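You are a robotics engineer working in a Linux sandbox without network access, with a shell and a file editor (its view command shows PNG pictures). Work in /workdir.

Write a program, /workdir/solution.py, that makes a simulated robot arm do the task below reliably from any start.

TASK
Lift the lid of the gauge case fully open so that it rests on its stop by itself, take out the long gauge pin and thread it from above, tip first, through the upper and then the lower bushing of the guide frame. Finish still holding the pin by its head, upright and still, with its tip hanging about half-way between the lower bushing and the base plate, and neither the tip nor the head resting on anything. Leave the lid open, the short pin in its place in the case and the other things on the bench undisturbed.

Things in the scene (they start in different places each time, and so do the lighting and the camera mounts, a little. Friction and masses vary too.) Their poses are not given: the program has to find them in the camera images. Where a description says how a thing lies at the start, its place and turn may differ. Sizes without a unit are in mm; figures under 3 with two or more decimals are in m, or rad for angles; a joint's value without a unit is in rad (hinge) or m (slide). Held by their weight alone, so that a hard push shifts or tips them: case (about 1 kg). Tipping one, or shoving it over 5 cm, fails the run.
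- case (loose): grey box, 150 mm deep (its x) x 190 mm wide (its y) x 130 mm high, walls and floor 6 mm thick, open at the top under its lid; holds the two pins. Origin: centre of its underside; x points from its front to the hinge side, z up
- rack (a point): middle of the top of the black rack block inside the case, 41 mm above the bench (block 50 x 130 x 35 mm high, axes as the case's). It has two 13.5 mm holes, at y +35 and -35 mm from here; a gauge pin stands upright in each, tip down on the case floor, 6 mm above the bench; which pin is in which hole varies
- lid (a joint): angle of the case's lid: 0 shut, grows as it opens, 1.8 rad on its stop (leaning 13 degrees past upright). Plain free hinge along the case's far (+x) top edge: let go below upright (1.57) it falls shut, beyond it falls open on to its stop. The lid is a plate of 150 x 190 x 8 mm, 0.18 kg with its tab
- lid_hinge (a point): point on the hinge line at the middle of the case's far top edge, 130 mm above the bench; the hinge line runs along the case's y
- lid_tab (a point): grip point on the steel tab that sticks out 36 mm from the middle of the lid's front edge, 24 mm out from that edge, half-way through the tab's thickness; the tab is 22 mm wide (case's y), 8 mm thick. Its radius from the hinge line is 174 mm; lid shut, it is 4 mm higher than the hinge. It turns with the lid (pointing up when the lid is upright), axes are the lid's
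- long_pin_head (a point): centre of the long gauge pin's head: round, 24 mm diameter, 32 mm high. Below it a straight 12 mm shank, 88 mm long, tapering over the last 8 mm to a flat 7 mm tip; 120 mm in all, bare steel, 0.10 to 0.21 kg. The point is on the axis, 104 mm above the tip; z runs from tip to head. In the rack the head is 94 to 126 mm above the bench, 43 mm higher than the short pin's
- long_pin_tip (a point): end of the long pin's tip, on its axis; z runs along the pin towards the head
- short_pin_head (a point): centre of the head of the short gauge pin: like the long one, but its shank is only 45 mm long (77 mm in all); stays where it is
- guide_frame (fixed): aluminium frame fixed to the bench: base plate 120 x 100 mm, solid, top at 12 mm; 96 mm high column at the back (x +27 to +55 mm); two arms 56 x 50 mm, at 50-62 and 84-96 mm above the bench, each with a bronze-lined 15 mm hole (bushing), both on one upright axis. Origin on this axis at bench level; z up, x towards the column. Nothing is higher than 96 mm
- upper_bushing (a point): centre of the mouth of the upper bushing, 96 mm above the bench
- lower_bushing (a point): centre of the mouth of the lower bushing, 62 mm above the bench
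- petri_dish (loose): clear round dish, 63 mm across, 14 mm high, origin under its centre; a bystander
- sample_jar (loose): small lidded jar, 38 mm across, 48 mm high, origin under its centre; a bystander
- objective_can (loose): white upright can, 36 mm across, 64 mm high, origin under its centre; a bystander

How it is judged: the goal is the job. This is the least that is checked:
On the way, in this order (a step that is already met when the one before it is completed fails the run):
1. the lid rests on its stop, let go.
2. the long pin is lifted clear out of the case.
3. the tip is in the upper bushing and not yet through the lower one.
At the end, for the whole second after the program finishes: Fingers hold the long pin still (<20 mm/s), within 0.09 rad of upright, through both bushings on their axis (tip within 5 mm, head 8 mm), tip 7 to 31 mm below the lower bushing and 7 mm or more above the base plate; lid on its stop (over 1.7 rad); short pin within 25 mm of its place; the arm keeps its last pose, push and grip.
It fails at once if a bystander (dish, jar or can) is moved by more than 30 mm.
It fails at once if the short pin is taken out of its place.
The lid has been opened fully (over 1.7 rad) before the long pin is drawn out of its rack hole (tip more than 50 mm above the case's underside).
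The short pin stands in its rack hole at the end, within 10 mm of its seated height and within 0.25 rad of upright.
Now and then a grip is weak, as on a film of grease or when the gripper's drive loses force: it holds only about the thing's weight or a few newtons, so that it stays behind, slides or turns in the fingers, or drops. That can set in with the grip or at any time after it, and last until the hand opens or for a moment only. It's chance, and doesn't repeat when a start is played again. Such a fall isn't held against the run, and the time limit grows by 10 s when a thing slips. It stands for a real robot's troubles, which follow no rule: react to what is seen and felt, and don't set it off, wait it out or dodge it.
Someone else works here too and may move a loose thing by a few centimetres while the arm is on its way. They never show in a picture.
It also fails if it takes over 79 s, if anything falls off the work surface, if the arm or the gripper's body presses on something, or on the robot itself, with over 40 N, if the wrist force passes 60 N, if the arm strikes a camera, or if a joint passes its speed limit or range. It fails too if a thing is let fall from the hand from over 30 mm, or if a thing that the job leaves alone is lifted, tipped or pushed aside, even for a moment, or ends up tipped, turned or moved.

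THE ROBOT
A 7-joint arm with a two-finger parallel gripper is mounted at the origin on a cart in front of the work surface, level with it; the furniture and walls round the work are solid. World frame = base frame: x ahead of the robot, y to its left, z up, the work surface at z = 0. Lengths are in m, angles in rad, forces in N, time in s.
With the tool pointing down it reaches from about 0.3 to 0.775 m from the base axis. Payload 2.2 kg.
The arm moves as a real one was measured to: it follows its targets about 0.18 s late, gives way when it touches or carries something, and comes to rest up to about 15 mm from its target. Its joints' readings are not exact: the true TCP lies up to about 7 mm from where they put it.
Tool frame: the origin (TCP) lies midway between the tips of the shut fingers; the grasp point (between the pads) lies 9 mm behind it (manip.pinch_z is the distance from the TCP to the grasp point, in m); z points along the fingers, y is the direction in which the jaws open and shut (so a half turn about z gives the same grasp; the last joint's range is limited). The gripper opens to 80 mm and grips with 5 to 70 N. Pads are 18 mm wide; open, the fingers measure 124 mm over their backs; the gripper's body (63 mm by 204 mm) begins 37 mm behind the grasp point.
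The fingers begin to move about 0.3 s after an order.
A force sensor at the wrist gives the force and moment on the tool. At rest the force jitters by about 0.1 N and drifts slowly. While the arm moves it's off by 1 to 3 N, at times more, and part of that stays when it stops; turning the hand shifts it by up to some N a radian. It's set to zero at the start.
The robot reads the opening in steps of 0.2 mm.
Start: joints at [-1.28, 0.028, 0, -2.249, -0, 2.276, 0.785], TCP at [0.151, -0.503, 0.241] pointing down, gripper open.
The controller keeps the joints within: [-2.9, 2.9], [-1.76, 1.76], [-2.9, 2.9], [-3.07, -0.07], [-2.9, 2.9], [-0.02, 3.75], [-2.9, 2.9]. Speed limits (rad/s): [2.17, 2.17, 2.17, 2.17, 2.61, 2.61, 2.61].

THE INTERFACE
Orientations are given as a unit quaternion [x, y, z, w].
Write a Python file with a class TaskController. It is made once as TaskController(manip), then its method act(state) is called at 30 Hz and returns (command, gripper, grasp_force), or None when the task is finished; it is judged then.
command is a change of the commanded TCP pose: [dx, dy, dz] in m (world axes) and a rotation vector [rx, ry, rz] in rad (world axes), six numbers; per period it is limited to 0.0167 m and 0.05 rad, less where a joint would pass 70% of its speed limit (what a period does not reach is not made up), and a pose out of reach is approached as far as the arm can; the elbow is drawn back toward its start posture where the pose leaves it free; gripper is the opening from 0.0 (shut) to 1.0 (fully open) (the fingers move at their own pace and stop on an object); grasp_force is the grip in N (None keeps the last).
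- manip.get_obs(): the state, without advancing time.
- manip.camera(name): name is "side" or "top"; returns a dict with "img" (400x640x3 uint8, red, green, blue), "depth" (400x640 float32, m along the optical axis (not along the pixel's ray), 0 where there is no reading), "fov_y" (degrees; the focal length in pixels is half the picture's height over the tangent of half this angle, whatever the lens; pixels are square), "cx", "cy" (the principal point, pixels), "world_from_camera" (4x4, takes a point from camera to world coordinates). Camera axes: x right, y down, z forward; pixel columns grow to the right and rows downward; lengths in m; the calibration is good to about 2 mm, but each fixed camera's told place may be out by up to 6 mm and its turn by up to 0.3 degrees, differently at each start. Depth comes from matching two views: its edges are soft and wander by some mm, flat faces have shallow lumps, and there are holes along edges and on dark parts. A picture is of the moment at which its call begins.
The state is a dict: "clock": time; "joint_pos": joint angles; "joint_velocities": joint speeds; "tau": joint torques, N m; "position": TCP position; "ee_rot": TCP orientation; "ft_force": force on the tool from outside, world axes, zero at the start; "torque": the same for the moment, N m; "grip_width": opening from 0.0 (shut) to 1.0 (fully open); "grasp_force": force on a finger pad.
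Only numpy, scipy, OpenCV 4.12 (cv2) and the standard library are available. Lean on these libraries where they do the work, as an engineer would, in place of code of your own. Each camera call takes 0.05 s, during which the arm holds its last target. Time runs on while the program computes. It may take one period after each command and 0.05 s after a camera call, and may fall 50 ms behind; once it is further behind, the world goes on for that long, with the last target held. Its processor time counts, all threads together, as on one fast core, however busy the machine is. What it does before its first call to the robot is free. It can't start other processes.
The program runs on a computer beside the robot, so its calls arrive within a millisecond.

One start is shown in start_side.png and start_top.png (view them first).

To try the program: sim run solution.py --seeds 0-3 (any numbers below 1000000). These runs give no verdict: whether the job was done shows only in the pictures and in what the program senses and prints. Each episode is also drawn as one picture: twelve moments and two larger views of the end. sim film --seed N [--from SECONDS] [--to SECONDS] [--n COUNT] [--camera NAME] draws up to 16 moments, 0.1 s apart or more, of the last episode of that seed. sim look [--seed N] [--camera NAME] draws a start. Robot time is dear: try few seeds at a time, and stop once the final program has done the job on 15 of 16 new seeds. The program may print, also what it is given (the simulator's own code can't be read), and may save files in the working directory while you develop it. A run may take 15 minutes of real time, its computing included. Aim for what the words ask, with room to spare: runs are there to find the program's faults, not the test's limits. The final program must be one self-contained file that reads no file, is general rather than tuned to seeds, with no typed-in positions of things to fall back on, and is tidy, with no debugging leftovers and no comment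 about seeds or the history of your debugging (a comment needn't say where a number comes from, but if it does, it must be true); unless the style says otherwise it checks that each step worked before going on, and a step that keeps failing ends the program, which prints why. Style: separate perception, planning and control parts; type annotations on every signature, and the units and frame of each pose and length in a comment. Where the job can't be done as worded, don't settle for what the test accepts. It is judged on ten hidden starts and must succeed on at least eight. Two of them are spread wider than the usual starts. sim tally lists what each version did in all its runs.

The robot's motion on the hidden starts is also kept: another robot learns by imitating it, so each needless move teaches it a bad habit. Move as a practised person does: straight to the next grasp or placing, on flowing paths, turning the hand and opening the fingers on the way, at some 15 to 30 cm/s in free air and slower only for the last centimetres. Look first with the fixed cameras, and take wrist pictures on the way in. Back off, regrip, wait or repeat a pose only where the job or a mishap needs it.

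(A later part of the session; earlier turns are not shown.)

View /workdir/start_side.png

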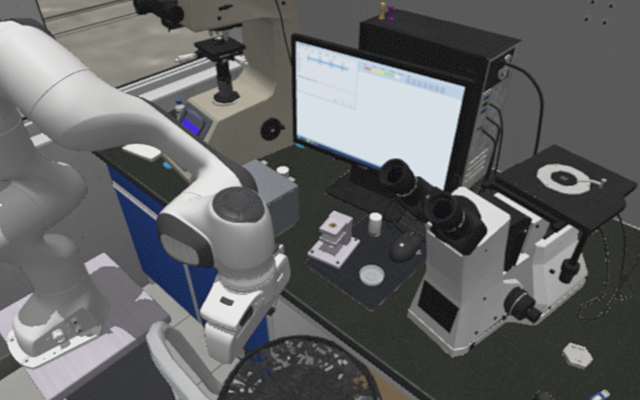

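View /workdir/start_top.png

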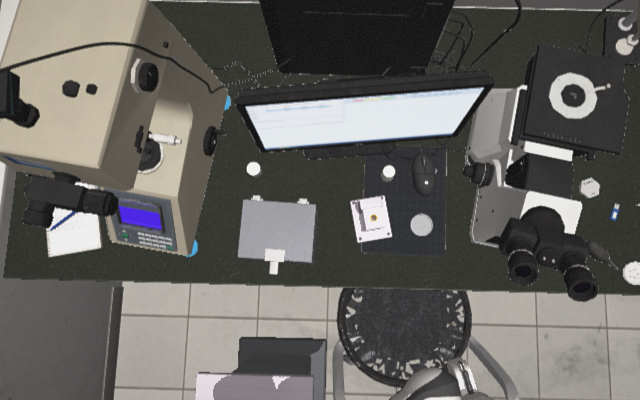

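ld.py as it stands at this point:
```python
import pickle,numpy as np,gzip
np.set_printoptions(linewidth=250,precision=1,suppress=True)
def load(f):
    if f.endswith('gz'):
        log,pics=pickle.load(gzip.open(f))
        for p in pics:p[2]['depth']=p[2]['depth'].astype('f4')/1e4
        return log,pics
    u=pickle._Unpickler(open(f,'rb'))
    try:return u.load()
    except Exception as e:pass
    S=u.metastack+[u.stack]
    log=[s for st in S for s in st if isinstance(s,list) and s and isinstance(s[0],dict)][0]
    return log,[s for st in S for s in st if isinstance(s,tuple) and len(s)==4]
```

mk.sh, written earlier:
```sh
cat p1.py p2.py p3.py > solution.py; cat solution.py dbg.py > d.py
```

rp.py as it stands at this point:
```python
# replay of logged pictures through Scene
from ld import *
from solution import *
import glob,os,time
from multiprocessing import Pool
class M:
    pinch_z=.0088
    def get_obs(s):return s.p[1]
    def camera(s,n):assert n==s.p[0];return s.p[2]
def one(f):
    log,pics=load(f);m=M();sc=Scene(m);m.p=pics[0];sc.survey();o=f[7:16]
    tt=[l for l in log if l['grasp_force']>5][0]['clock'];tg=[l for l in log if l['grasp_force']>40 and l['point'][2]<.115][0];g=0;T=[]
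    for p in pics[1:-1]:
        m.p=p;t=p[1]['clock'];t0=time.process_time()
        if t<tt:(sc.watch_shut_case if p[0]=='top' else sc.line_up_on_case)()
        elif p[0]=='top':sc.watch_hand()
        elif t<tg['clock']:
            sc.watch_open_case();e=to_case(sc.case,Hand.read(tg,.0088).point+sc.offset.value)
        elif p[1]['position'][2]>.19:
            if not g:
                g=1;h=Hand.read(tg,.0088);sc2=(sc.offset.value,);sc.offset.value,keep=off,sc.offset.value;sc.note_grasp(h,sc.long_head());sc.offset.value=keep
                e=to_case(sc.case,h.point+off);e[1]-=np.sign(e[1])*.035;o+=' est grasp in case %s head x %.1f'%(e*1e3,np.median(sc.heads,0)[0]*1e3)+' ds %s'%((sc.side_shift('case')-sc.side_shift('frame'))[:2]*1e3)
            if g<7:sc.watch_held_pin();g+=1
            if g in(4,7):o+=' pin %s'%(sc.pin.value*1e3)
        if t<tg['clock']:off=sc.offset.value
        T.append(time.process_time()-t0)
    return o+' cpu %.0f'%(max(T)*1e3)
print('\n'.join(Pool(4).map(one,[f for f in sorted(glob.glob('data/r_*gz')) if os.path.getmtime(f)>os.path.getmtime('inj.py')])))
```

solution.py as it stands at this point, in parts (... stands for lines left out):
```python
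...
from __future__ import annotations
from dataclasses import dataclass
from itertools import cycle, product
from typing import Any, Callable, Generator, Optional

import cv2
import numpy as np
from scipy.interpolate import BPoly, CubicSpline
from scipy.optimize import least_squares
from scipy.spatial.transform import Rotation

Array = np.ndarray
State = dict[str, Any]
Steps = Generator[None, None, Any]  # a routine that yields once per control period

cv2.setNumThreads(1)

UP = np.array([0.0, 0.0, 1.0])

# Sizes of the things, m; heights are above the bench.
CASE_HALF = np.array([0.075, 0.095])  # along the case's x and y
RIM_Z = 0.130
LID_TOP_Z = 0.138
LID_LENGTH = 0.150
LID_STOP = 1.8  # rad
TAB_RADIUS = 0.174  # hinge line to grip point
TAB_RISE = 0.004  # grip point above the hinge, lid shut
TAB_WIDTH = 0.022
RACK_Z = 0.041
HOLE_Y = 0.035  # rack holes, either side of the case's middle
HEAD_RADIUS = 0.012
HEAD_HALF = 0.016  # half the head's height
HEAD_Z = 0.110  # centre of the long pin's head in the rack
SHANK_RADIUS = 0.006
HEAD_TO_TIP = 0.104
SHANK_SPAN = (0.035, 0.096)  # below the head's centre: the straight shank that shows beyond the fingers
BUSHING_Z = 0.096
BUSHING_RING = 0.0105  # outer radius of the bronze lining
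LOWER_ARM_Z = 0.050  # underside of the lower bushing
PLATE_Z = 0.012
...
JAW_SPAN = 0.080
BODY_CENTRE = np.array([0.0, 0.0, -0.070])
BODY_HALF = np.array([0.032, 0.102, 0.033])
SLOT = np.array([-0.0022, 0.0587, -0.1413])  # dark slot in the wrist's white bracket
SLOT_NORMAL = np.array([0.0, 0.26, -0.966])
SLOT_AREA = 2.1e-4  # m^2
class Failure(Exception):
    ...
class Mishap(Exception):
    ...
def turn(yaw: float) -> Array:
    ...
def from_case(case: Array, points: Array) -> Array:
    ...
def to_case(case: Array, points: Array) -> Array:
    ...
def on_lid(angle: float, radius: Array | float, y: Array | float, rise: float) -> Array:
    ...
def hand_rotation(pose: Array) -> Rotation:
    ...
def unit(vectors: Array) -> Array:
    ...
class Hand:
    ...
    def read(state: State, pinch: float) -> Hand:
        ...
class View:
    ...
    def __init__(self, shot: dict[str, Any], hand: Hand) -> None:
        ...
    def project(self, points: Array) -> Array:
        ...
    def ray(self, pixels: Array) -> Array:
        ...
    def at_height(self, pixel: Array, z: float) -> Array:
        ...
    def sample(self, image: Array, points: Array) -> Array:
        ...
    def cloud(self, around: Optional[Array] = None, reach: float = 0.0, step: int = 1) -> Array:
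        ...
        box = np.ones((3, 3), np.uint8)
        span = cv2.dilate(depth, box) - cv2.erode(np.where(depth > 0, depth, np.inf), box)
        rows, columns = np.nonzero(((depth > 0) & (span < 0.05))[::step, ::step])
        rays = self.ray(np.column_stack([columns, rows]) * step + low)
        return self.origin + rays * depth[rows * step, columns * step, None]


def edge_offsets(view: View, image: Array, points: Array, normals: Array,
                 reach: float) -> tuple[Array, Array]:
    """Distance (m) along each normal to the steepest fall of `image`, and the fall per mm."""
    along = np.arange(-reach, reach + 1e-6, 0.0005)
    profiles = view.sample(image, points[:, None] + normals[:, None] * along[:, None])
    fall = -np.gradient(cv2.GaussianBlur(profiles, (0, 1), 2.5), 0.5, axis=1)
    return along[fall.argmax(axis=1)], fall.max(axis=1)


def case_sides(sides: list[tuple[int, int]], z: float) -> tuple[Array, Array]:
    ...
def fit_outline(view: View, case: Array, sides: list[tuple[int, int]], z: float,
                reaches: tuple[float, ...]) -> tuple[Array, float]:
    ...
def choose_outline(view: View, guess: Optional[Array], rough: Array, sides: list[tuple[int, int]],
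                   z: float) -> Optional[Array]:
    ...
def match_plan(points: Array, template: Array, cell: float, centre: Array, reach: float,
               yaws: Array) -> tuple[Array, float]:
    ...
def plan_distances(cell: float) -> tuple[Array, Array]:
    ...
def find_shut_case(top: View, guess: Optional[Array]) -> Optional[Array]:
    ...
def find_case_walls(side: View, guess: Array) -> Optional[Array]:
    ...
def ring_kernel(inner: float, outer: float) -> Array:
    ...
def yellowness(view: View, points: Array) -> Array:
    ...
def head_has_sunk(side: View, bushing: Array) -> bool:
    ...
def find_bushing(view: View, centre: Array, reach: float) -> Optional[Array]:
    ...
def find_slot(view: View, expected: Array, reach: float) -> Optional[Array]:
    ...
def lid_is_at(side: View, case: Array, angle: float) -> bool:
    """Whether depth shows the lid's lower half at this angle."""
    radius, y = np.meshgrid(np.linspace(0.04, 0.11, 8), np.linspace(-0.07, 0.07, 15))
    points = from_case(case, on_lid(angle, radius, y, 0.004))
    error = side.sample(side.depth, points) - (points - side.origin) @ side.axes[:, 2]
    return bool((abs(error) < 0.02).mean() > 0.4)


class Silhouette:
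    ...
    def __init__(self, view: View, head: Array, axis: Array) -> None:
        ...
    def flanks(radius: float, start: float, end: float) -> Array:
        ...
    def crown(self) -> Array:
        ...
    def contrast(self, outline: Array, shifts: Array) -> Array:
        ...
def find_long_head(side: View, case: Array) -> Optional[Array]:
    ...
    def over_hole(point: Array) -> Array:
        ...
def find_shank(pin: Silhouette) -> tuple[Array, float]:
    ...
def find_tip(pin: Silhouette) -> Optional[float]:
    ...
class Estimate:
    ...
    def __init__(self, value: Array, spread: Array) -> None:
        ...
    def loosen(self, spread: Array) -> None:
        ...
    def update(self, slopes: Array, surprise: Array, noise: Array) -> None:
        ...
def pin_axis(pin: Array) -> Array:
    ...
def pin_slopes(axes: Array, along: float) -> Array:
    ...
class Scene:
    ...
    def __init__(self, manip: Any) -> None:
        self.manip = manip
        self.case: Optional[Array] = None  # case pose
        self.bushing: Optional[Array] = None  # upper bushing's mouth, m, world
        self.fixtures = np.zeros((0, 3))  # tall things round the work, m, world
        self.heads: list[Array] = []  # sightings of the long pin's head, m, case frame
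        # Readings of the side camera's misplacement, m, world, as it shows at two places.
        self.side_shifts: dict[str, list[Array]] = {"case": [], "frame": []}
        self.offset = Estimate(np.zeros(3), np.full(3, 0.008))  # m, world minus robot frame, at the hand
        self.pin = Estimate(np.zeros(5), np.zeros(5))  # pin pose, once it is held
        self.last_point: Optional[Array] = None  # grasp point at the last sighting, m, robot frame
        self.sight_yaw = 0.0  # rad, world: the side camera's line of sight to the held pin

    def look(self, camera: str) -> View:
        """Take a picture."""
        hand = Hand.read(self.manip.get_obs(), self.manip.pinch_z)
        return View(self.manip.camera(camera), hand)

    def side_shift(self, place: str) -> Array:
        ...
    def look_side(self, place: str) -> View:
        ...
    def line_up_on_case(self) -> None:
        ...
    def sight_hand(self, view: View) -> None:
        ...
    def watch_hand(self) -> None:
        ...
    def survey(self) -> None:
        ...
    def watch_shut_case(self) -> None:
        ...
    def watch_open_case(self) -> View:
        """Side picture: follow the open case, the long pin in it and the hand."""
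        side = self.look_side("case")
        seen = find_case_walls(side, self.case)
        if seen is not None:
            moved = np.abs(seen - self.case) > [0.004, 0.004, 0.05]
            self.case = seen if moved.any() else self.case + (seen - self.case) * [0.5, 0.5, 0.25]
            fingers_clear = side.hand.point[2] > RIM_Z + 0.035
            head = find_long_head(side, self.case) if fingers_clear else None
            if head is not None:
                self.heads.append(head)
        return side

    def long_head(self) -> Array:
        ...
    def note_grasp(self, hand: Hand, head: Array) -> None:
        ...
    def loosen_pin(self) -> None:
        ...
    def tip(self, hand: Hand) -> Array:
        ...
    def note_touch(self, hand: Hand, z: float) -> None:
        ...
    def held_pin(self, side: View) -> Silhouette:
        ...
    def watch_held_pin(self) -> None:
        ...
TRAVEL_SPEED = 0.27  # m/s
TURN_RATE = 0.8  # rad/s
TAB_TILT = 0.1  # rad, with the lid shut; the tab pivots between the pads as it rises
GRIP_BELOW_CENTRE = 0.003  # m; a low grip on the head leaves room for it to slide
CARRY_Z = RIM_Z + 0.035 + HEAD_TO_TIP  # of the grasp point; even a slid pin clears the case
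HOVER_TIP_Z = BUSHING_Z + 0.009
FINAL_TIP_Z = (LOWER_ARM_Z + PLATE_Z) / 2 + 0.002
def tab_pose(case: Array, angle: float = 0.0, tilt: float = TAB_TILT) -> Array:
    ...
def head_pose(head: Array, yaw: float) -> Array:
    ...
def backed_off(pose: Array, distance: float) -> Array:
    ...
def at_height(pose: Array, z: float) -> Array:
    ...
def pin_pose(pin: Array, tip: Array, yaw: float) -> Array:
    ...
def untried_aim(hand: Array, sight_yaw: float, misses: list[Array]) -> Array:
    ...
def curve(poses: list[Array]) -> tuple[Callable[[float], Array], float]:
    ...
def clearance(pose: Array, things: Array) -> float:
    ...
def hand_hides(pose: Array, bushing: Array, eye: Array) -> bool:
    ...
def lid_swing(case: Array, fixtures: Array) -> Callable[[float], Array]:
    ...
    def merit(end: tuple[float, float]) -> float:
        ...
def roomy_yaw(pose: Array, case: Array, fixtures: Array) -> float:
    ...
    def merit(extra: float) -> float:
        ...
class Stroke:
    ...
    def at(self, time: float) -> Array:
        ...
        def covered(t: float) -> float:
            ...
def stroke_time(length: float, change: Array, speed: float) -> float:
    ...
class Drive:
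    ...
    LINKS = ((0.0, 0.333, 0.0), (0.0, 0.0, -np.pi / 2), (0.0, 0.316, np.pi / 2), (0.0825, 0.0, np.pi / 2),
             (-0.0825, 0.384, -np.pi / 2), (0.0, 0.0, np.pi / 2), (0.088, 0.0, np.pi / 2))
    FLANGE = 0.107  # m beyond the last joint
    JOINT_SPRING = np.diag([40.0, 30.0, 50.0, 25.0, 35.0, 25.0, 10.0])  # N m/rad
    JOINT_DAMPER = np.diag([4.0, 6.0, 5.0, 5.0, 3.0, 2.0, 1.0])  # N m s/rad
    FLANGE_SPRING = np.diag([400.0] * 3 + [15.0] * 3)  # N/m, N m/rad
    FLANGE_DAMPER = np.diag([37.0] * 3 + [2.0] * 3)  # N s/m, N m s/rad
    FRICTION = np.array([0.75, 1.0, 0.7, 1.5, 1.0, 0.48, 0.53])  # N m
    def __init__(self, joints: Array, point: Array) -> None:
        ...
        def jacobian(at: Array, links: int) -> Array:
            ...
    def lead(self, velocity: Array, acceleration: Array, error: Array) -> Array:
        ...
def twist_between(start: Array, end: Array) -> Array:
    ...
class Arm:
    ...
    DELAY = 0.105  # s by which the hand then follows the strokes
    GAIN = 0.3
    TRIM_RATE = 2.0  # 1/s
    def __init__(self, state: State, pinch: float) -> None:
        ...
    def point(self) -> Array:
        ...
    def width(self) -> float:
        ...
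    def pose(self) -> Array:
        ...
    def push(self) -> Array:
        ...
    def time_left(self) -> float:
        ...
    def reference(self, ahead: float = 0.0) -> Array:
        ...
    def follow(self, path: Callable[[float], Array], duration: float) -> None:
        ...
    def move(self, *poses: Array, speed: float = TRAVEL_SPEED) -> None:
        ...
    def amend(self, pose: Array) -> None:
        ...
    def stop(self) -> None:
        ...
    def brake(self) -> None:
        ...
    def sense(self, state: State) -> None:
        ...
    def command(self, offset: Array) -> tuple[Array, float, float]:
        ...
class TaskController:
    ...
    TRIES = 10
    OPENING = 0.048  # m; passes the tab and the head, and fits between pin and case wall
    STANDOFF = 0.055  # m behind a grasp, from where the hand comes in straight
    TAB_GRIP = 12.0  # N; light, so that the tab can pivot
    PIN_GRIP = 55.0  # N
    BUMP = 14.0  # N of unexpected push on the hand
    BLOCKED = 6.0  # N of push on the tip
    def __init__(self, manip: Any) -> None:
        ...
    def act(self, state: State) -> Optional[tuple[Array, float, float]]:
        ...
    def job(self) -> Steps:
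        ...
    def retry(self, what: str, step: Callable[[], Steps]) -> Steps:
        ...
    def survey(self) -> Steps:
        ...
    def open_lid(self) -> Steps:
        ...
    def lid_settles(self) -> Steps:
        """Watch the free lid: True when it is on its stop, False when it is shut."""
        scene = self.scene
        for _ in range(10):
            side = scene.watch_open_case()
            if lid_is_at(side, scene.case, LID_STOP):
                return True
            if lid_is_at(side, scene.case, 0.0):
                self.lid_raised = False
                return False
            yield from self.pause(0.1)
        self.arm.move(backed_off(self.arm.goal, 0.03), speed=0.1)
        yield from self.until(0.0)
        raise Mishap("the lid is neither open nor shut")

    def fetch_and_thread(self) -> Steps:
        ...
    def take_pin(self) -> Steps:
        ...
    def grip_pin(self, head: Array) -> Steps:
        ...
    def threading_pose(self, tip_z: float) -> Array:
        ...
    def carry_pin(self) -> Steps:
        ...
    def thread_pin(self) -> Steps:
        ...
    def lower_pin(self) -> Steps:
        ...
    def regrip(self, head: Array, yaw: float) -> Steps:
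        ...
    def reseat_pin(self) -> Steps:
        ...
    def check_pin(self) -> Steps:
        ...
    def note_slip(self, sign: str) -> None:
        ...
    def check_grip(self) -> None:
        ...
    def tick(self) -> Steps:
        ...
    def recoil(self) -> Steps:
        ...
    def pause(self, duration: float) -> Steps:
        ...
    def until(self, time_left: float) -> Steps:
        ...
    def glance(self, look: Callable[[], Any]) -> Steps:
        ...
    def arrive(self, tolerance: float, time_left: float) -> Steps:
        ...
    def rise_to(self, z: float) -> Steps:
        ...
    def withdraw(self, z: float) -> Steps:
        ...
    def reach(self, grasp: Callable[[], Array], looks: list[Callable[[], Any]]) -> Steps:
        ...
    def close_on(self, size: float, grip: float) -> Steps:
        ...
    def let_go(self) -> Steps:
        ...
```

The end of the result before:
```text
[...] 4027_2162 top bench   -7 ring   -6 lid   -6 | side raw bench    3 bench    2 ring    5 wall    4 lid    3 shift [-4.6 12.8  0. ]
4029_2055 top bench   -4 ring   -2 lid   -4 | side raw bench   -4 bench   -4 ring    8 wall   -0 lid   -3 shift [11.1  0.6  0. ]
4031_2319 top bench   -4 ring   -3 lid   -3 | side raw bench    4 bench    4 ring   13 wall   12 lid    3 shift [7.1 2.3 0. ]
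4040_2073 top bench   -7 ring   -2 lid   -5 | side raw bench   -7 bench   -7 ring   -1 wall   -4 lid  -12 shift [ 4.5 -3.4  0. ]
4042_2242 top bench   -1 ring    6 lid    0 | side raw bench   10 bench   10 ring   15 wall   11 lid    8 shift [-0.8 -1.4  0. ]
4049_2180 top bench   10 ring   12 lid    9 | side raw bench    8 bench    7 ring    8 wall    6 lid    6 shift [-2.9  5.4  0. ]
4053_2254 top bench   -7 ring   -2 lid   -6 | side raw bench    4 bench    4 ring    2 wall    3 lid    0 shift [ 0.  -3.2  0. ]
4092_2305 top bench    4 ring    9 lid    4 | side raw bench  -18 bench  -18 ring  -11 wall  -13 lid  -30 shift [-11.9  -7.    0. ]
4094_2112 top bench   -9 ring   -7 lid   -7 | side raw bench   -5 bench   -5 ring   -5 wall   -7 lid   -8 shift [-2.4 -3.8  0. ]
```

```bash
cd /workdir && python rp.py | cut -c1-100 > rp_old.txt; python - <<'E'
s=open('solution.py').read()
def rep(a,b):
    global s
    assert s.count(a)==1,a
    s=s.replace(a,b)
rep('''def edge_offsets(''','''def depth_scale(view: View) -> float:
    """Factor that puts the bench, the commonest level within the arm's reach, at height 0."""
    points = view.cloud(step=3)
    factors = view.origin[2] / (view.origin[2] - points[np.linalg.norm(points, axis=1) < ARM_REACH, 2])
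    counts, edges = np.histogram(factors, np.arange(0.95, 1.05, 0.001))
    return float(edges[gaussian_filter1d(counts.astype(float), 3.0).argmax()] + 0.0005)


def edge_offsets(''')
rep("from scipy.optimize","from scipy.ndimage import gaussian_filter1d\nfrom scipy.optimize")
rep('''UP = np.array([0.0, 0.0, 1.0])
''','''UP = np.array([0.0, 0.0, 1.0])
ARM_REACH = 0.775  # m from the base
''')
rep('''        """Take a picture."""
        hand = Hand.read(self.manip.get_obs(), self.manip.pinch_z)
        return View(self.manip.camera(camera), hand)
''','''        """Take a picture; its depth, which can be out by 2 cm, is corrected on the bench."""
        hand = Hand.read(self.manip.get_obs(), self.manip.pinch_z)
        view = View(self.manip.camera(camera), hand)
        if camera not in self.depth_scales:
            self.depth_scales[camera] = depth_scale(view)
        view.depth = view.depth * self.depth_scales[camera]
        return view
''')
rep('''        # Readings of the side camera's''','''        self.depth_scales: dict[str, float] = {}  # per camera
        # Readings of the side camera's''')
rep("(abs(error) < 0.02).mean() > 0.4","(abs(error) < 0.025).mean() > 0.4")
rep('''            if lid_is_at(side, scene.case, LID_STOP):
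                return True
            if lid_is_at(side, scene.case, 0.0):
                self.lid_raised = False
                return False
''','''            if lid_is_at(side, scene.case, 0.0):
                self.lid_raised = False
                return False
            if lid_is_at(side, scene.case, LID_STOP):
                return True
''')
open('solution.py','w').write(s)
E
cat > u14.py <<'E'
from ld import *
from solution import *
import glob,time
from multiprocessing import Pool
def st_(v,case,angle):
    radius, y = np.meshgrid(np.linspace(0.04, 0.11, 8), np.linspace(-0.07, 0.07, 15))
    P=from_case(case,on_lid(angle,radius,y,.004));e=v.sample(v.depth,P)-(P-v.origin)@v.axes[:,2]
    return '%.2f'%(abs(e)<.025).mean()
def one(f):
    log,pics=load(f);o=f[7:16]
    S=[p for p in pics if p[0]=='side'];v=View(S[0][2],None);t=time.process_time();k=depth_scale(v);t=time.process_time()-t
    o+=' top %4.0f side %4.0f (%.0f ms)'%((1-depth_scale(View(pics[0][2],None)))*1430,(1-k)*1480,t*1e3)
    for n,st,c,i in [S[2],S[6]]:
        v=View(c,Hand.read(st,.0088));v.origin=v.origin+i['shift'];v.depth=v.depth*k
        o+=' | %.1f open %s shut %s'%(st['clock'],st_(v,i['case'],1.8),st_(v,i['case'],0))
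    h=find_long_head(v,i['case'])
    return o+' head %s'%(h if h is None else h*1e3)
print('\n'.join(Pool(4).map(one,sorted(glob.glob('data/r_*gz')))))
E
python u14.py; mv data/r_3918_2087.gz data/x_3918_2087.gz; python rp.py | cut -c1-130
```

```text
3738_2298 top    4 side    1 (11 ms) | 3.1 open 0.01 shut 0.82 | 6.8 open 0.98 shut 0.01 head [-19.8 -35.  110. ]
3744_2206 top  -12 side   13 (8 ms) | 2.9 open 0.01 shut 0.87 | 6.7 open 0.99 shut 0.01 head [-17.5  35.  110. ]
3754_2221 top    6 side  -11 (8 ms) | 2.9 open 0.00 shut 0.46 | 6.7 open 1.00 shut 0.00 head [-24.5 -35.  110. ]
3768_2227 top    6 side    2 (8 ms) | 3.0 open 0.00 shut 0.76 | 6.8 open 0.98 shut 0.00 head [-18.3 -35.  110. ]
3769_2226 top   -2 side    4 (6 ms) | 3.3 open 0.00 shut 0.77 | 7.0 open 0.97 shut 0.02 head [-20.1  35.  110. ]
3782_2114 top    1 side   -4 (6 ms) | 2.9 open 0.00 shut 0.42 | 6.7 open 0.98 shut 0.00 head [-21.2  35.  110. ]
3791_2220 top   -9 side    7 (8 ms) | 3.0 open 0.00 shut 0.70 | 6.7 open 0.99 shut 0.01 head [-16.7  35.  110. ]
3793_2178 top    2 side   -2 (6 ms) | 3.1 open 0.00 shut 0.73 | 6.8 open 0.99 shut 0.06 head [-17.5 -35.  110. ]
3802_2193 top    8 side   -5 (6 ms) | 3.0 open 0.00 shut 0.90 | 6.7 open 0.99 shut 0.00 head [-21.1 -35.  110. ]
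3818_2401 top   -1 side   -2 (11 ms) | 3.0 open 0.00 shut 0.53 | 6.7 open 1.00 shut 0.03 head [-20.5 -35.  110. ]
3828_2334 top    1 side    4 (8 ms) | 3.1 open 0.02 shut 0.90 | 6.9 open 0.99 shut 0.03 head [-18.2 -35.  110. ]
3839_2256 top   -1 side   -1 (8 ms) | 3.0 open 0.00 shut 0.39 | 6.8 open 1.00 shut 0.00 head [-19.5  35.  110. ]
3844_2270 top    5 side   -8 (6 ms) | 2.5 open 0.00 shut 0.75 | 6.3 open 0.99 shut 0.00 head [-19.1 -35.  110. ]
3847_2062 top   11 side    1 (6 ms) | 3.0 open 0.00 shut 0.68 | 6.7 open 1.00 shut 0.00 head [-19.3  35.  110. ]
3862_2171 top   -2 side   -2 (6 ms) | 2.9 open 0.00 shut 0.82 | 6.6 open 0.99 shut 0.02 head [-21.3 -35.  110. ]
3865_2257 top    1 side   -7 (6 ms) | 3.0 open 0.00 shut 0.62 | 6.7 open 0.98 shut 0.01 head [-22.2 -35.  110. ]
3871_2365 top    6 side   -7 (6 ms) | 3.1 open 0.02 shut 0.72 | 6.9 open 1.00 shut 0.01 head [-19.7 -35.  110. ]
3890_2237 top   -1 side   -4 (6 ms) | 3.6 open 0.00 shut 0.88 | 7.2 open 0.99 shut 0.01 head [-20.5 -35.  110. ]
3890_2264 top    5 side   -1 (6 ms) | 2.8 open 0.03 shut 0.29 | 6.5 open 0.96 shut 0.01 head [-19.9 -35.  110. ]
3913_2207 top  -11 side   -2 (6 ms) | 3.0 open 0.00 shut 0.79 | 6.8 open 1.00 shut 0.01 head [-17.9 -35.  110. ]
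3918_2087 top    9 side  -20 (6 ms) | 2.9 open 0.00 shut 0.39 | 6.7 open 0.97 shut 0.02 head [-23.9 -35.  110. ]
3919_2215 top   -1 side   -7 (8 ms) | 2.8 open 0.00 shut 0.82 | 6.5 open 1.00 shut 0.01 head [-19.6 -35.  110. ]
4000_2098 top   -1 side    4 (9 ms) | 3.0 open 0.01 shut 0.70 | 7.2 open 0.00 shut 0.70 head [-35. -35. 110.]
4014_2176 top   -2 side    1 (8 ms) | 2.8 open 0.01 shut 0.56 | 6.6 open 1.00 shut 0.00 head [-21.6 -35.  110. ]
4019_2286 top   -6 side   11 (6 ms) | 3.2 open 0.00 shut 0.85 | 6.9 open 0.97 shut 0.00 head [-16.9  35.  110. ]
4027_2162 top   -8 side    4 (6 ms) | 3.5 open 0.01 shut 0.53 | 7.0 open 1.00 shut 0.01 head [-20.1  35.  110. ]
4029_2055 top   -4 side   -2 (6 ms) | 3.3 open 0.01 shut 0.85 | 6.9 open 1.00 shut 0.00 head [-20.6  35.  110. ]
4031_2319 top   -4 side    2 (6 ms) | 3.0 open 0.00 shut 0.80 | 6.7 open 0.98 shut 0.01 head [-20.4  35.  110. ]
4040_2073 top   -5 side   -5 (6 ms) | 2.7 open 0.00 shut 0.44 | 6.5 open 0.97 shut 0.00 head [-22.7 -35.  110. ]
4042_2242 top   -1 side   11 (6 ms) | 3.3 open 0.01 shut 0.39 | 6.8 open 0.99 shut 0.00 head [-19.2 -35.  110. ]
4049_2180 top    9 side    8 (6 ms) | 3.0 open 0.00 shut 0.86 | 6.8 open 0.97 shut 0.01 head [-19.5 -35.  110. ]
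4053_2254 top   -6 side    4 (6 ms) | 2.9 open 0.00 shut 0.73 | 6.7 open 0.98 shut 0.02 head [-21.8  35.  110. ]
4092_2305 top    4 side  -17 (6 ms) | 2.9 open 0.02 shut 0.42 | 6.6 open 0.72 shut 0.00 head [-25.1 -35.  110. ]
4094_2112 top   -8 side   -5 (6 ms) | 3.0 open 0.00 shut 0.79 | 6.8 open 0.97 shut 0.01 head [-21.7 -35.  110. ]
3738_2298 est grasp in case [-20.6   3.2 106.3] head x -19.3 ds [ 1.8 -3.6] pin [ 0.6 -0.4 -4.1  5.  -1.5] cpu 165
3744_2206 est grasp in case [-17.6   0.1 107.4] head x -18.1 ds [-1.7 -0.3] pin [-1.8 -0.2 -2.8 -6.5 -1.3] pin [-2.4 -0.4 -3.  -3.
3754_2221 est grasp in case [-20.9   0.4 107.2] head x -21.0 ds [ 2.1 -1.8] pin [  0.6  -0.   -2.9 -11.8  -0.5] cpu 86
3768_2227 est grasp in case [-18.2   1.6 105.6] head x -18.4 ds [ 0.9 -2. ] pin [-0.3 -0.1 -4.5  5.3 -0. ] cpu 86
3818_2401 est grasp in case [-22.4  -0.4 107.9] head x -21.0 ds [1.3 0.3] pin [ 2.5 -0.9 -3.7  6.8 -5.8] cpu 124
3839_2256 est grasp in case [-22.1   0.8 106.5] head x -19.8 ds [ 2.3 -1.8] pin [ 2.1 -0.3 -3.9  1.1 -1.5] cpu 107
3844_2270 est grasp in case [-19.6   0.2 107.3] head x -19.8 ds [-0.1 -0.3] pin [-1.9 -0.7 -3.5 -2.2 -3. ] cpu 149
3847_2062 est grasp in case [-19.4   0.9 106.8] head x -19.8 ds [ 0.1 -1.1] pin [-0.5 -0.6 -4.1  2.2 -3.5] cpu 148
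3862_2171 est grasp in case [-22.7  -1.8 108.9] head x -21.4 ds [2.4 1.1] pin [ 0.6 -0.1 -1.1 -5.1 -0.4] cpu 94
3865_2257 est grasp in case [-20.2   0.2 107.1] head x -20.6 ds [ 0.4 -0.7] pin [-0.5 -0.4 -3.6  3.7 -2.5] cpu 121
3871_2365 est grasp in case [-18.3   0.7 106.3] head x -19.3 ds [-0.2 -0.4] pin [-1.5 -0.4 -4.3  0.7 -2.1] cpu 95
3890_2264 est grasp in case [-18.4   0.2 107.3] head x -18.8 ds [ 0.8 -0.5] pin [ -1.2   0.2  -2.3 -13.6   0.8] cpu 99
3913_2207 est grasp in case [-16.   -1.  108.1] head x -15.5 ds [-0.1 -3.4] pin [-2.2 -0.2 -1.9 -8.7 -0.7] cpu 136
4000_2098 est grasp in case [-18.2  -1.1 107.3] head x -17.4 ds [1.3 0.4] pin [ -1.   -0.2  -2.7 -10.   -0.9] cpu 122
4014_2176 est grasp in case [-19.2   0.9 106.9] head x -19.0 ds [ 0.6 -1. ] pin [-0.9 -0.1 -3.   3.   0.7] cpu 90
4019_2286 est grasp in case [-17.2   0.8 107.4] head x -18.0 ds [ 0.6 -0. ] pin [-1.4 -0.  -2.6 -5.9 -0.4] cpu 87
4031_2319 est grasp in case [-19.2  -0.  106.5] head x -19.1 ds [ 0.9 -0.4] pin [-0.8 -0.9 -4.9 -2.2 -5.8] cpu 82
4053_2254 est grasp in case [-18.8  -0.8 107.9] head x -18.3 ds [1.1 0.5] pin [-0.  -0.1 -2.1 -5.  -0.8] cpu 97
4092_2305 est grasp in case [-18.8   0.  107.6] head x -19.4 ds [ 3.1 -1.2] pin [ -2.1  -0.4  -2.3 -16.9  -2.3] cpu 120
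4094_2112 est grasp in case [-21.6  -1.6 108.4] head x -21.6 ds [0.2 2.1] pin [ 0.3 -1.  -3.2 27.1 -3.3] cpu 162
multiprocessing.pool.RemoteTraceback: 
"""
Traceback (most recent call last):
  File "/workdir/rp.py", line 12, in one
    tt=[l for l in log if l['grasp_force']>5][0]['clock'];tg=[l for l in log if l['grasp_force']>40 and l['point'][2]<.115][0];g=0;T=[]
                                                             ~~~~~~~~~~~~~~~~~~~~~~~~~~~~~~~~~~~~~~~~~~~~~~~~~~~~~~~~~~~~~~^^^
IndexError: list index out of range
"""

The above exception was the direct cause of the following exception:

Traceback (most recent call last):
  File "/workdir/rp.py", line 28, in <module>
    print('\n'.join(Pool(4).map(one,[f for f in sorted(glob.glob('data/r_*gz')) if os.path.getmtime(f)>os.path.getmtime('inj.py')])))
                    ~~~~~~~~~~~^^^^^^^^^^^^^^^^^^^^^^^^^^^^^^^^^^^^^^^^^^^^^^^^^^^^^^^^^^^^^^^^^^^^^^^^^^^^^^^^^^^^^^^^^^^^^^^^^^^^
IndexError: list index out of range
```

```bash
cd /workdir && mv data/x_3918_2087.gz data/r_3918_2087.gz && cat > u15.py <<'E'
from ld import *
from solution import *
import glob,time
from multiprocessing import Pool
def one(f):
    log,pics=load(f);o=f[7:16]
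    S=[p for p in pics if p[0]=='side'];k=depth_scale(View(S[0][2],None))
    for n,st,c,i in S[3:10]:
        v=View(c,Hand.read(st,.0088));v.origin=v.origin+i['shift'];v.depth=v.depth*k;case=i['case']
        points = to_case(case, v.cloud(np.r_[case[:2], HEAD_Z], 0.1))
        inside = (abs(points[:, :2]) < CASE_HALF - 0.025).all(axis=1)
        high = points[inside & (abs(points[:, 2] - HEAD_Z - 0.005) < 0.02)]
        o+=' %3d/%-3d%s'%(*[(abs(high[:, 1] - y) < 0.022).sum() for y in (-HOLE_Y, HOLE_Y)],' ' if find_case_walls(v,case) is not None else 'X')
    return o
print('\n'.join(Pool(4).map(one,sorted(glob.glob('data/r_*gz')))))
E
python u15.py
```

```text
3738_2298  37/0     30/0     42/2     33/1     22/0     27/0     55/4   
3744_2206   0/40     1/55     0/53     0/40    21/100    0/48     0/55  
3754_2221  34/1     39/3     35/1     43/1     46/0     39/1     52/4   
3768_2227  38/0     35/1     28/1     38/2     29/5     31/0     53/6   
3769_2226   0/46     0/58     0/43     2/55     1/49     0/58     2/58  
3782_2114   0/43     1/50     2/40     2/45     2/44     1/47     5/55  
3791_2220   0/74     2/70     6/64     4/63     8/60     9/50     4/68  
3793_2178  23/2     32/3     38/1     26/1     26/6     25/2     41/4   
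3802_2193  38/0     33/0     40/0     43/0     40/0     38/2     38/3   
3818_2401  27/0     33/1     22/3     27/3     30/2     26/1     52/5   
3828_2334  56/0     52/0     44/0     47/0     54/0     53/0     50/0   
3839_2256   0/53     7/58     3/33     3/49     3/52     2/41     5/70  
3844_2270  51/0     31/0     52/0     45/0     47/0     42/0     66/0   
3847_2062  12/25     3/33     4/29     6/30     2/36     3/41     2/42  
3862_2171  44/0     44/0     50/0     46/0     45/0     55/0     58/1   
3865_2257  21/0     38/2     35/0     36/0     43/0     25/0     31/5   
3871_2365  34/0     36/0     43/0     38/0     28/0     46/0     41/6   
3890_2237  41/0     38/1     44/0     45/0     42/0     43/0     42/0   
3890_2264  42/3     61/0     51/1     63/1     44/1     47/1     66/3   
3913_2207  42/0     52/1     43/2     45/0     39/1     52/0     51/0   
3918_2087  35/4     41/4     43/3     30/0     38/1     36/0     32/1   
3919_2215  39/0     42/0     46/0     41/0     41/0     46/0     47/0   
4000_2098  83/36   106/53   116/105   88/9     28/74     1/38     3/46  
4014_2176  35/1     34/1     33/0     40/1     45/0     36/0     46/6   
4019_2286   0/44     0/48     0/48     0/44     0/51     2/54     1/44  
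4027_2162   1/52     0/55     0/53     1/44     6/50     1/48     1/73  
4029_2055   1/52     0/58     0/54     0/54     6/54     3/65     0/57  
4031_2319   0/58     0/55     0/66     0/58     0/58     1/66     0/70  
4040_2073  28/1     36/2     44/2     28/4     26/2     32/2     53/6   
4042_2242  28/1     27/2     34/0     26/1     30/1     26/1     54/12  
4049_2180  50/0     28/0     55/0     39/1     27/0     51/1     50/2   
4053_2254   1/52     0/61     0/50     0/40     0/63     0/40     0/63  
4092_2305  44/0     48/0     44/2     46/0     48/0     48/0     40/0   
4094_2112  32/0     34/0     41/0     44/0     39/0     33/1     44/6
```

```bash
cd /workdir && python - <<'E'
s=open('solution.py').read()
def rep(a,b):
    global s
    assert s.count(a)==1,a
    s=s.replace(a,b)
rep('''            fingers_clear = side.hand.point[2] > RIM_Z + 0.035
            head = find_long_head(side, self.case) if fingers_clear else None
            if head is not None:
                self.heads.append(head)
''','''        fingers_clear = side.hand.point[2] > RIM_Z + 0.035
        head = find_long_head(side, self.case) if fingers_clear else None
        if head is not None:
            self.heads.append(head)
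''')
rep("0.025).mean() > 0.4","0.025).mean() > 0.3")
open('solution.py','w').write(s)
E
sh mk.sh; md5sum solution.py; sim run solution.py --seeds 303,400-404 2>&1 | grep -v -e drawn -e printed| sed 's/peaks.*limit)://' | cut -c1-200
```

```text
6ba5c6be41ca97ea0f2bc9243c8a2de0  solution.py
seed 303: ran (15.23 s)
   {'wrist_N': 3.76, 'joint_speed': 0.37}
    Done at 13.9 s: the tip hangs 21 mm above the base plate
seed 400: ran (15.33 s, 0.07 s of it while the program computed)
   {'wrist_N': 3.16, 'joint_speed': 0.37}
    Done at 14.0 s: the tip hangs 21 mm above the base plate
seed 401: ran (15.53 s)
   {'wrist_N': 3.53, 'joint_speed': 0.42}
    Done at 14.2 s: the tip hangs 21 mm above the base plate
seed 402: ran (16.44 s, 0.07 s of it while the program computed)
   {'wrist_N': 3.81, 'joint_speed': 0.37}
    Done at 15.1 s: the tip hangs 22 mm above the base plate
seed 403: ran (15.97 s, 0.07 s of it while the program computed)
   {'wrist_N': 3.72, 'joint_speed': 0.37}
    Done at 14.7 s: the tip hangs 21 mm above the base plate
seed 404: ran (15.17 s)
   {'wrist_N': 4.19, 'joint_speed': 0.43}
    Done at 13.9 s: the tip hangs 21 mm above the base plate
6 run
```

```bash
cd /workdir && sim run solution.py --seeds 405-410 2>&1 | grep -v -e drawn -e printed| sed 's/peaks.*limit)://' | cut -c1-200
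```

```text
seed 405: ran (14.97 s, 0.1 s of it while the program computed)
   {'wrist_N': 3.85, 'joint_speed': 0.33}
    Done at 13.7 s: the tip hangs 22 mm above the base plate
seed 406: ran (18.12 s, 0.08 s of it while the program computed)
   {'wrist_N': 3.29, 'joint_speed': 0.37}
    At 9.8 s: the grip is weak
    Done at 16.8 s: the tip hangs 20 mm above the base plate
seed 407: ran (29.76 s, 0.11 s of it while the program computed)
   {'wrist_N': 7.92, 'joint_speed': 0.37}
    At 11.0 s: the grip is weak
    At 13.6 s, threading the long pin: the tip is blocked
    At 15.6 s, threading the long pin: the tip is blocked
    At 17.6 s, threading the long pin: the tip is blocked
    At 24.2 s: the grip is weak
    At 25.0 s, threading the long pin: the pin must be gripped afresh
    Done at 28.5 s: the tip hangs 20 mm above the base plate
seed 408: ran (15.82 s, 0.08 s of it while the program computed)
   {'wrist_N': 3.7, 'joint_speed': 0.35}
    Done at 14.5 s: the tip hangs 21 mm above the base plate
seed 409: ran (15.65 s, 0.12 s of it while the program computed)
   {'wrist_N': 3.95, 'joint_speed': 0.33}
    Done at 14.3 s: the tip hangs 21 mm above the base plate
seed 410: ran (15.73 s)
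   {'wrist_N': 4.14, 'joint_speed': 0.37}
    Done at 14.4 s: the tip hangs 21 mm above the base plate
6 run
```

```bash
cd /workdir && sim run solution.py --seeds 411-415 2>&1 | grep -v -e drawn -e printed| sed 's/peaks.*limit)://' | cut -c1-200; python - <<'E'
import cv2,glob,numpy as np
ims=[]
for s in range(400,416):
    im=cv2.imread(sorted(glob.glob(f'/workdir/pics/film_*_{s}.png'))[-1])
    a=np.hstack([im[790:1000,150:450],im[790:1000,750:1020]]).copy();cv2.putText(a,str(s),(2,16),0,.6,(0,255,255),2);ims.append(a)
cv2.imwrite('/workdir/a.png',np.vstack([np.hstack(ims[i:i+3]+[ims[0]*0]*(3-len(ims[i:i+3]))) for i in range(0,16,3)]))
E
```

View /workdir/a.png

```text
seed 411: ran (15.41 s, 0.11 s of it while the program computed)
   {'wrist_N': 3.57, 'joint_speed': 0.35}
    Done at 14.1 s: the tip hangs 21 mm above the base plate
seed 412: ran (15.75 s, 0.05 s of it while the program computed)
   {'wrist_N': 4.05, 'joint_speed': 0.37}
    Done at 14.4 s: the tip hangs 22 mm above the base plate
seed 413: ran (15.16 s, 0.09 s of it while the program computed)
   {'wrist_N': 3.87, 'joint_speed': 0.37}
    Done at 13.9 s: the tip hangs 22 mm above the base plate
seed 414: ran (15.94 s, 0.07 s of it while the program computed)
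   {'wrist_N': 3.24, 'joint_speed': 0.36}
    Done at 14.6 s: the tip hangs 22 mm above the base plate
seed 415: ran (15.0 s)
   {'wrist_N': 3.59, 'joint_speed': 0.4}
    Done at 13.7 s: the tip hangs 22 mm above the base plate
5 run
```

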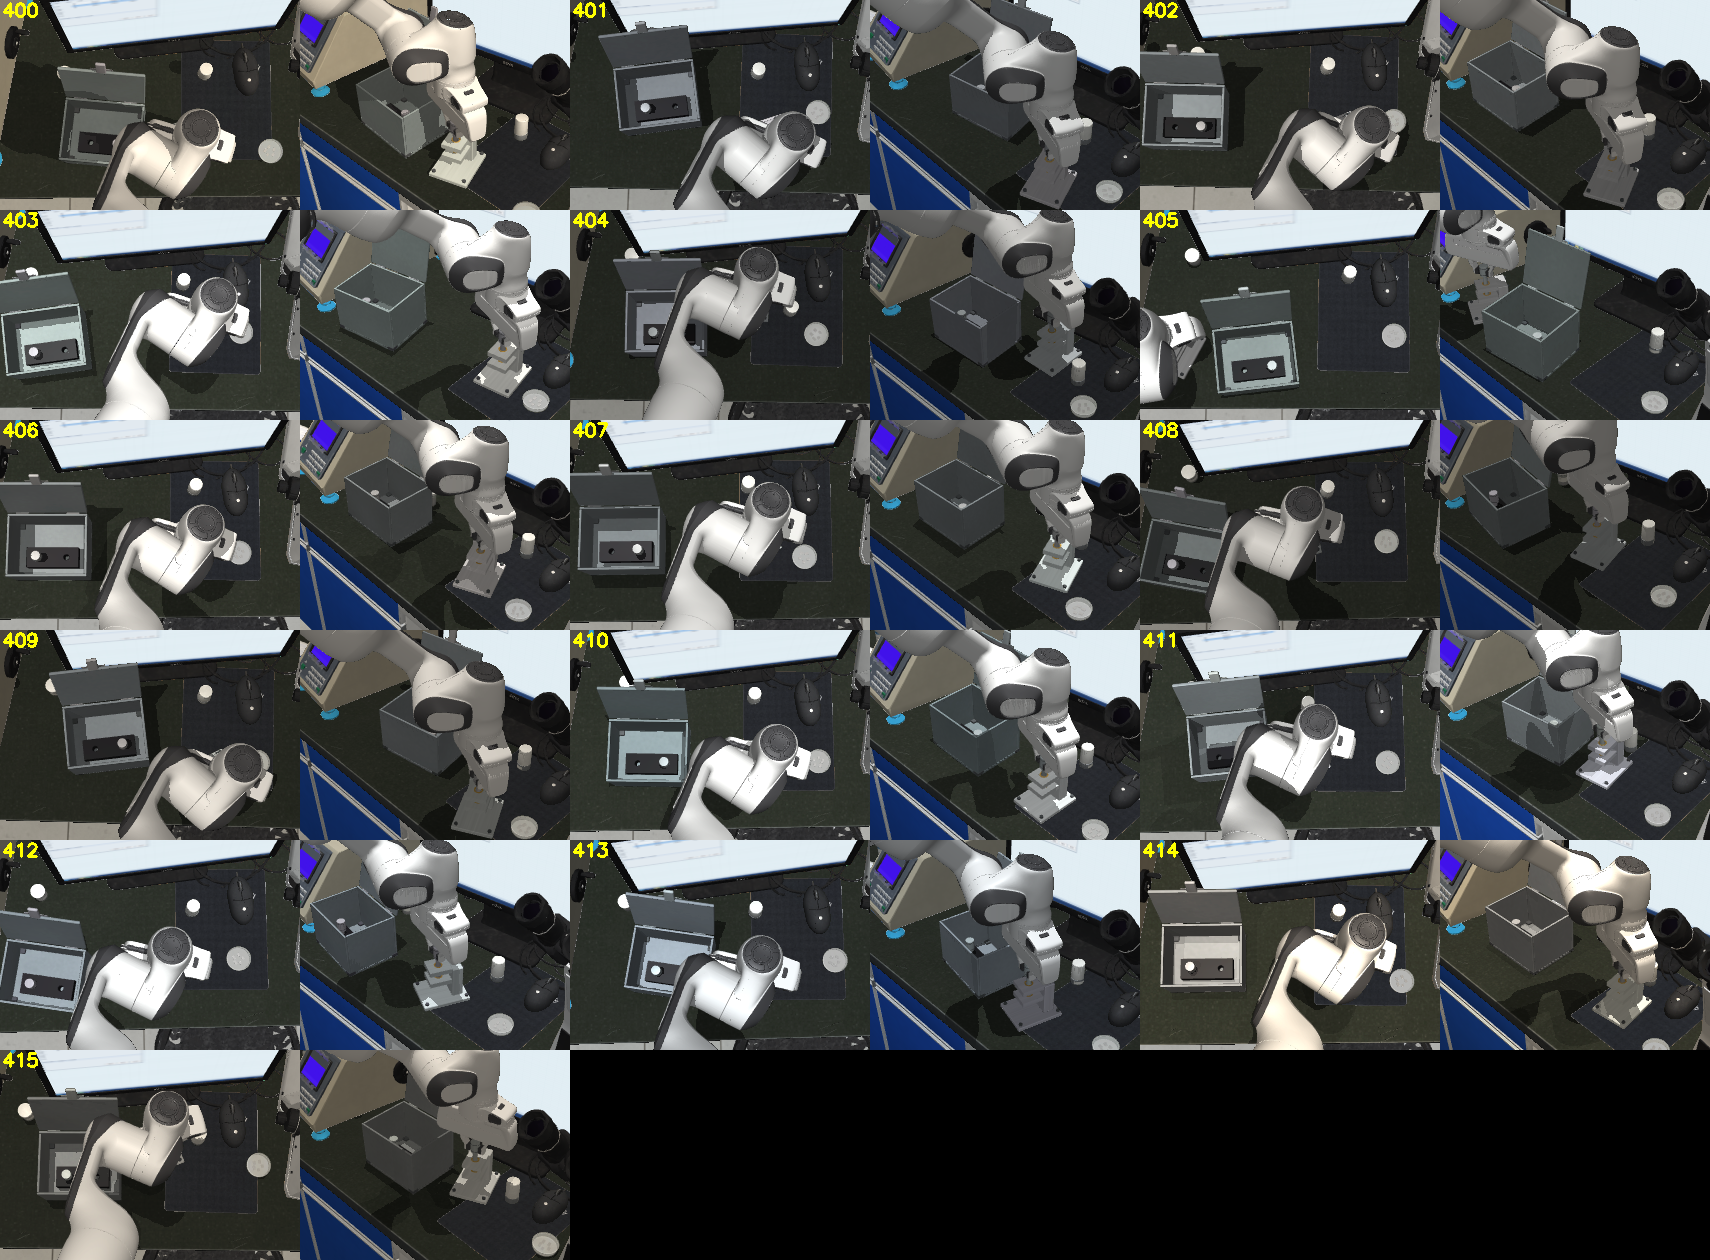

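```bash
cd /workdir && md5sum solution.py && sim tally | cut -c1-220 | tail -40; python - <<'E'
import ast,re
s=open('solution.py').read();t=ast.parse(s)
names=[n.id for n in ast.walk(t) if isinstance(n,ast.Name) and isinstance(n.ctx,ast.Store) and n.id.isupper()]+[n.name for n in ast.walk(t) if isinstance(n,(ast.FunctionDef,ast.ClassDef))]+[a.name for n in ast.walk(t) if isinstance(n,ast.ImportFrom) for a in n.names]
print('unused',[n for n in names if len(re.findall(r'\b'+n+r'\b',s))<2])
print([n.name for n in ast.walk(t) if isinstance(n,ast.FunctionDef) and (n.returns is None or any(a.annotation is None and a.arg!='self' for a in n.args.args))])
print(max(map(len,s.split('\n'))),re.findall(r'(?i).*(?:seed|debug|todo|open\().*',s))
E
```

```text
6ba5c6be41ca97ea0f2bc9243c8a2de0  solution.py
versions 1-10: 37 runs
version 11, f3.py: 1 runs, on seeds 18; peak wrist force 7 N, highest fall 41 mm, largest shift of a thing to be left alone 1 mm
version 12, f4.py: 1 runs, on seeds 19; peak wrist force 7 N, highest fall 0 mm, largest shift of a thing to be left alone 2 mm
version 13, d.py: 8 runs, on seeds 20-27; peak wrist force 9 N, highest fall 0 mm, largest shift of a thing to be left alone 2 mm
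version 14, d.py: 3 runs, on seeds 19,21,27; peak wrist force 5 N, highest fall 0 mm, largest shift of a thing to be left alone 2 mm
version 15, f5.py: 1 runs, on seeds 28; peak wrist force 8 N, highest fall 0 mm, largest shift of a thing to be left alone 1 mm
version 16, solution.py: 16 runs, on seeds 100-115; peak wrist force 8 N, highest fall 0 mm, largest shift of a thing to be left alone 3 mm
version 17, d.py: 3 runs, on seeds 111,114-115; peak wrist force 4 N, highest fall 0 mm, largest shift of a thing to be left alone 2 mm
version 18, solution.py: 11 runs, on seeds 200-210; peak wrist force 4 N, highest fall 0 mm, largest shift of a thing to be left alone 3 mm
version 19, d1.py: 1 runs, on seeds 210; peak wrist force 4 N, highest fall 0 mm, largest shift of a thing to be left alone 0 mm
version 20, solution.py: 6 runs, on seeds 210,300-304; peak wrist force 4 N, highest fall 0 mm, largest shift of a thing to be left alone 2 mm
version 21, d.py: 1 runs, on seeds 303; peak wrist force 4 N, highest fall 0 mm, largest shift of a thing to be left alone 1 mm
version 22, solution.py as it stands: 17 runs, on seeds 303,400-415; peak wrist force 8 N, highest fall 0 mm, largest shift of a thing to be left alone 3 mm
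unused ['TaskController', 'act', 'annotations']
[]
118 []
```

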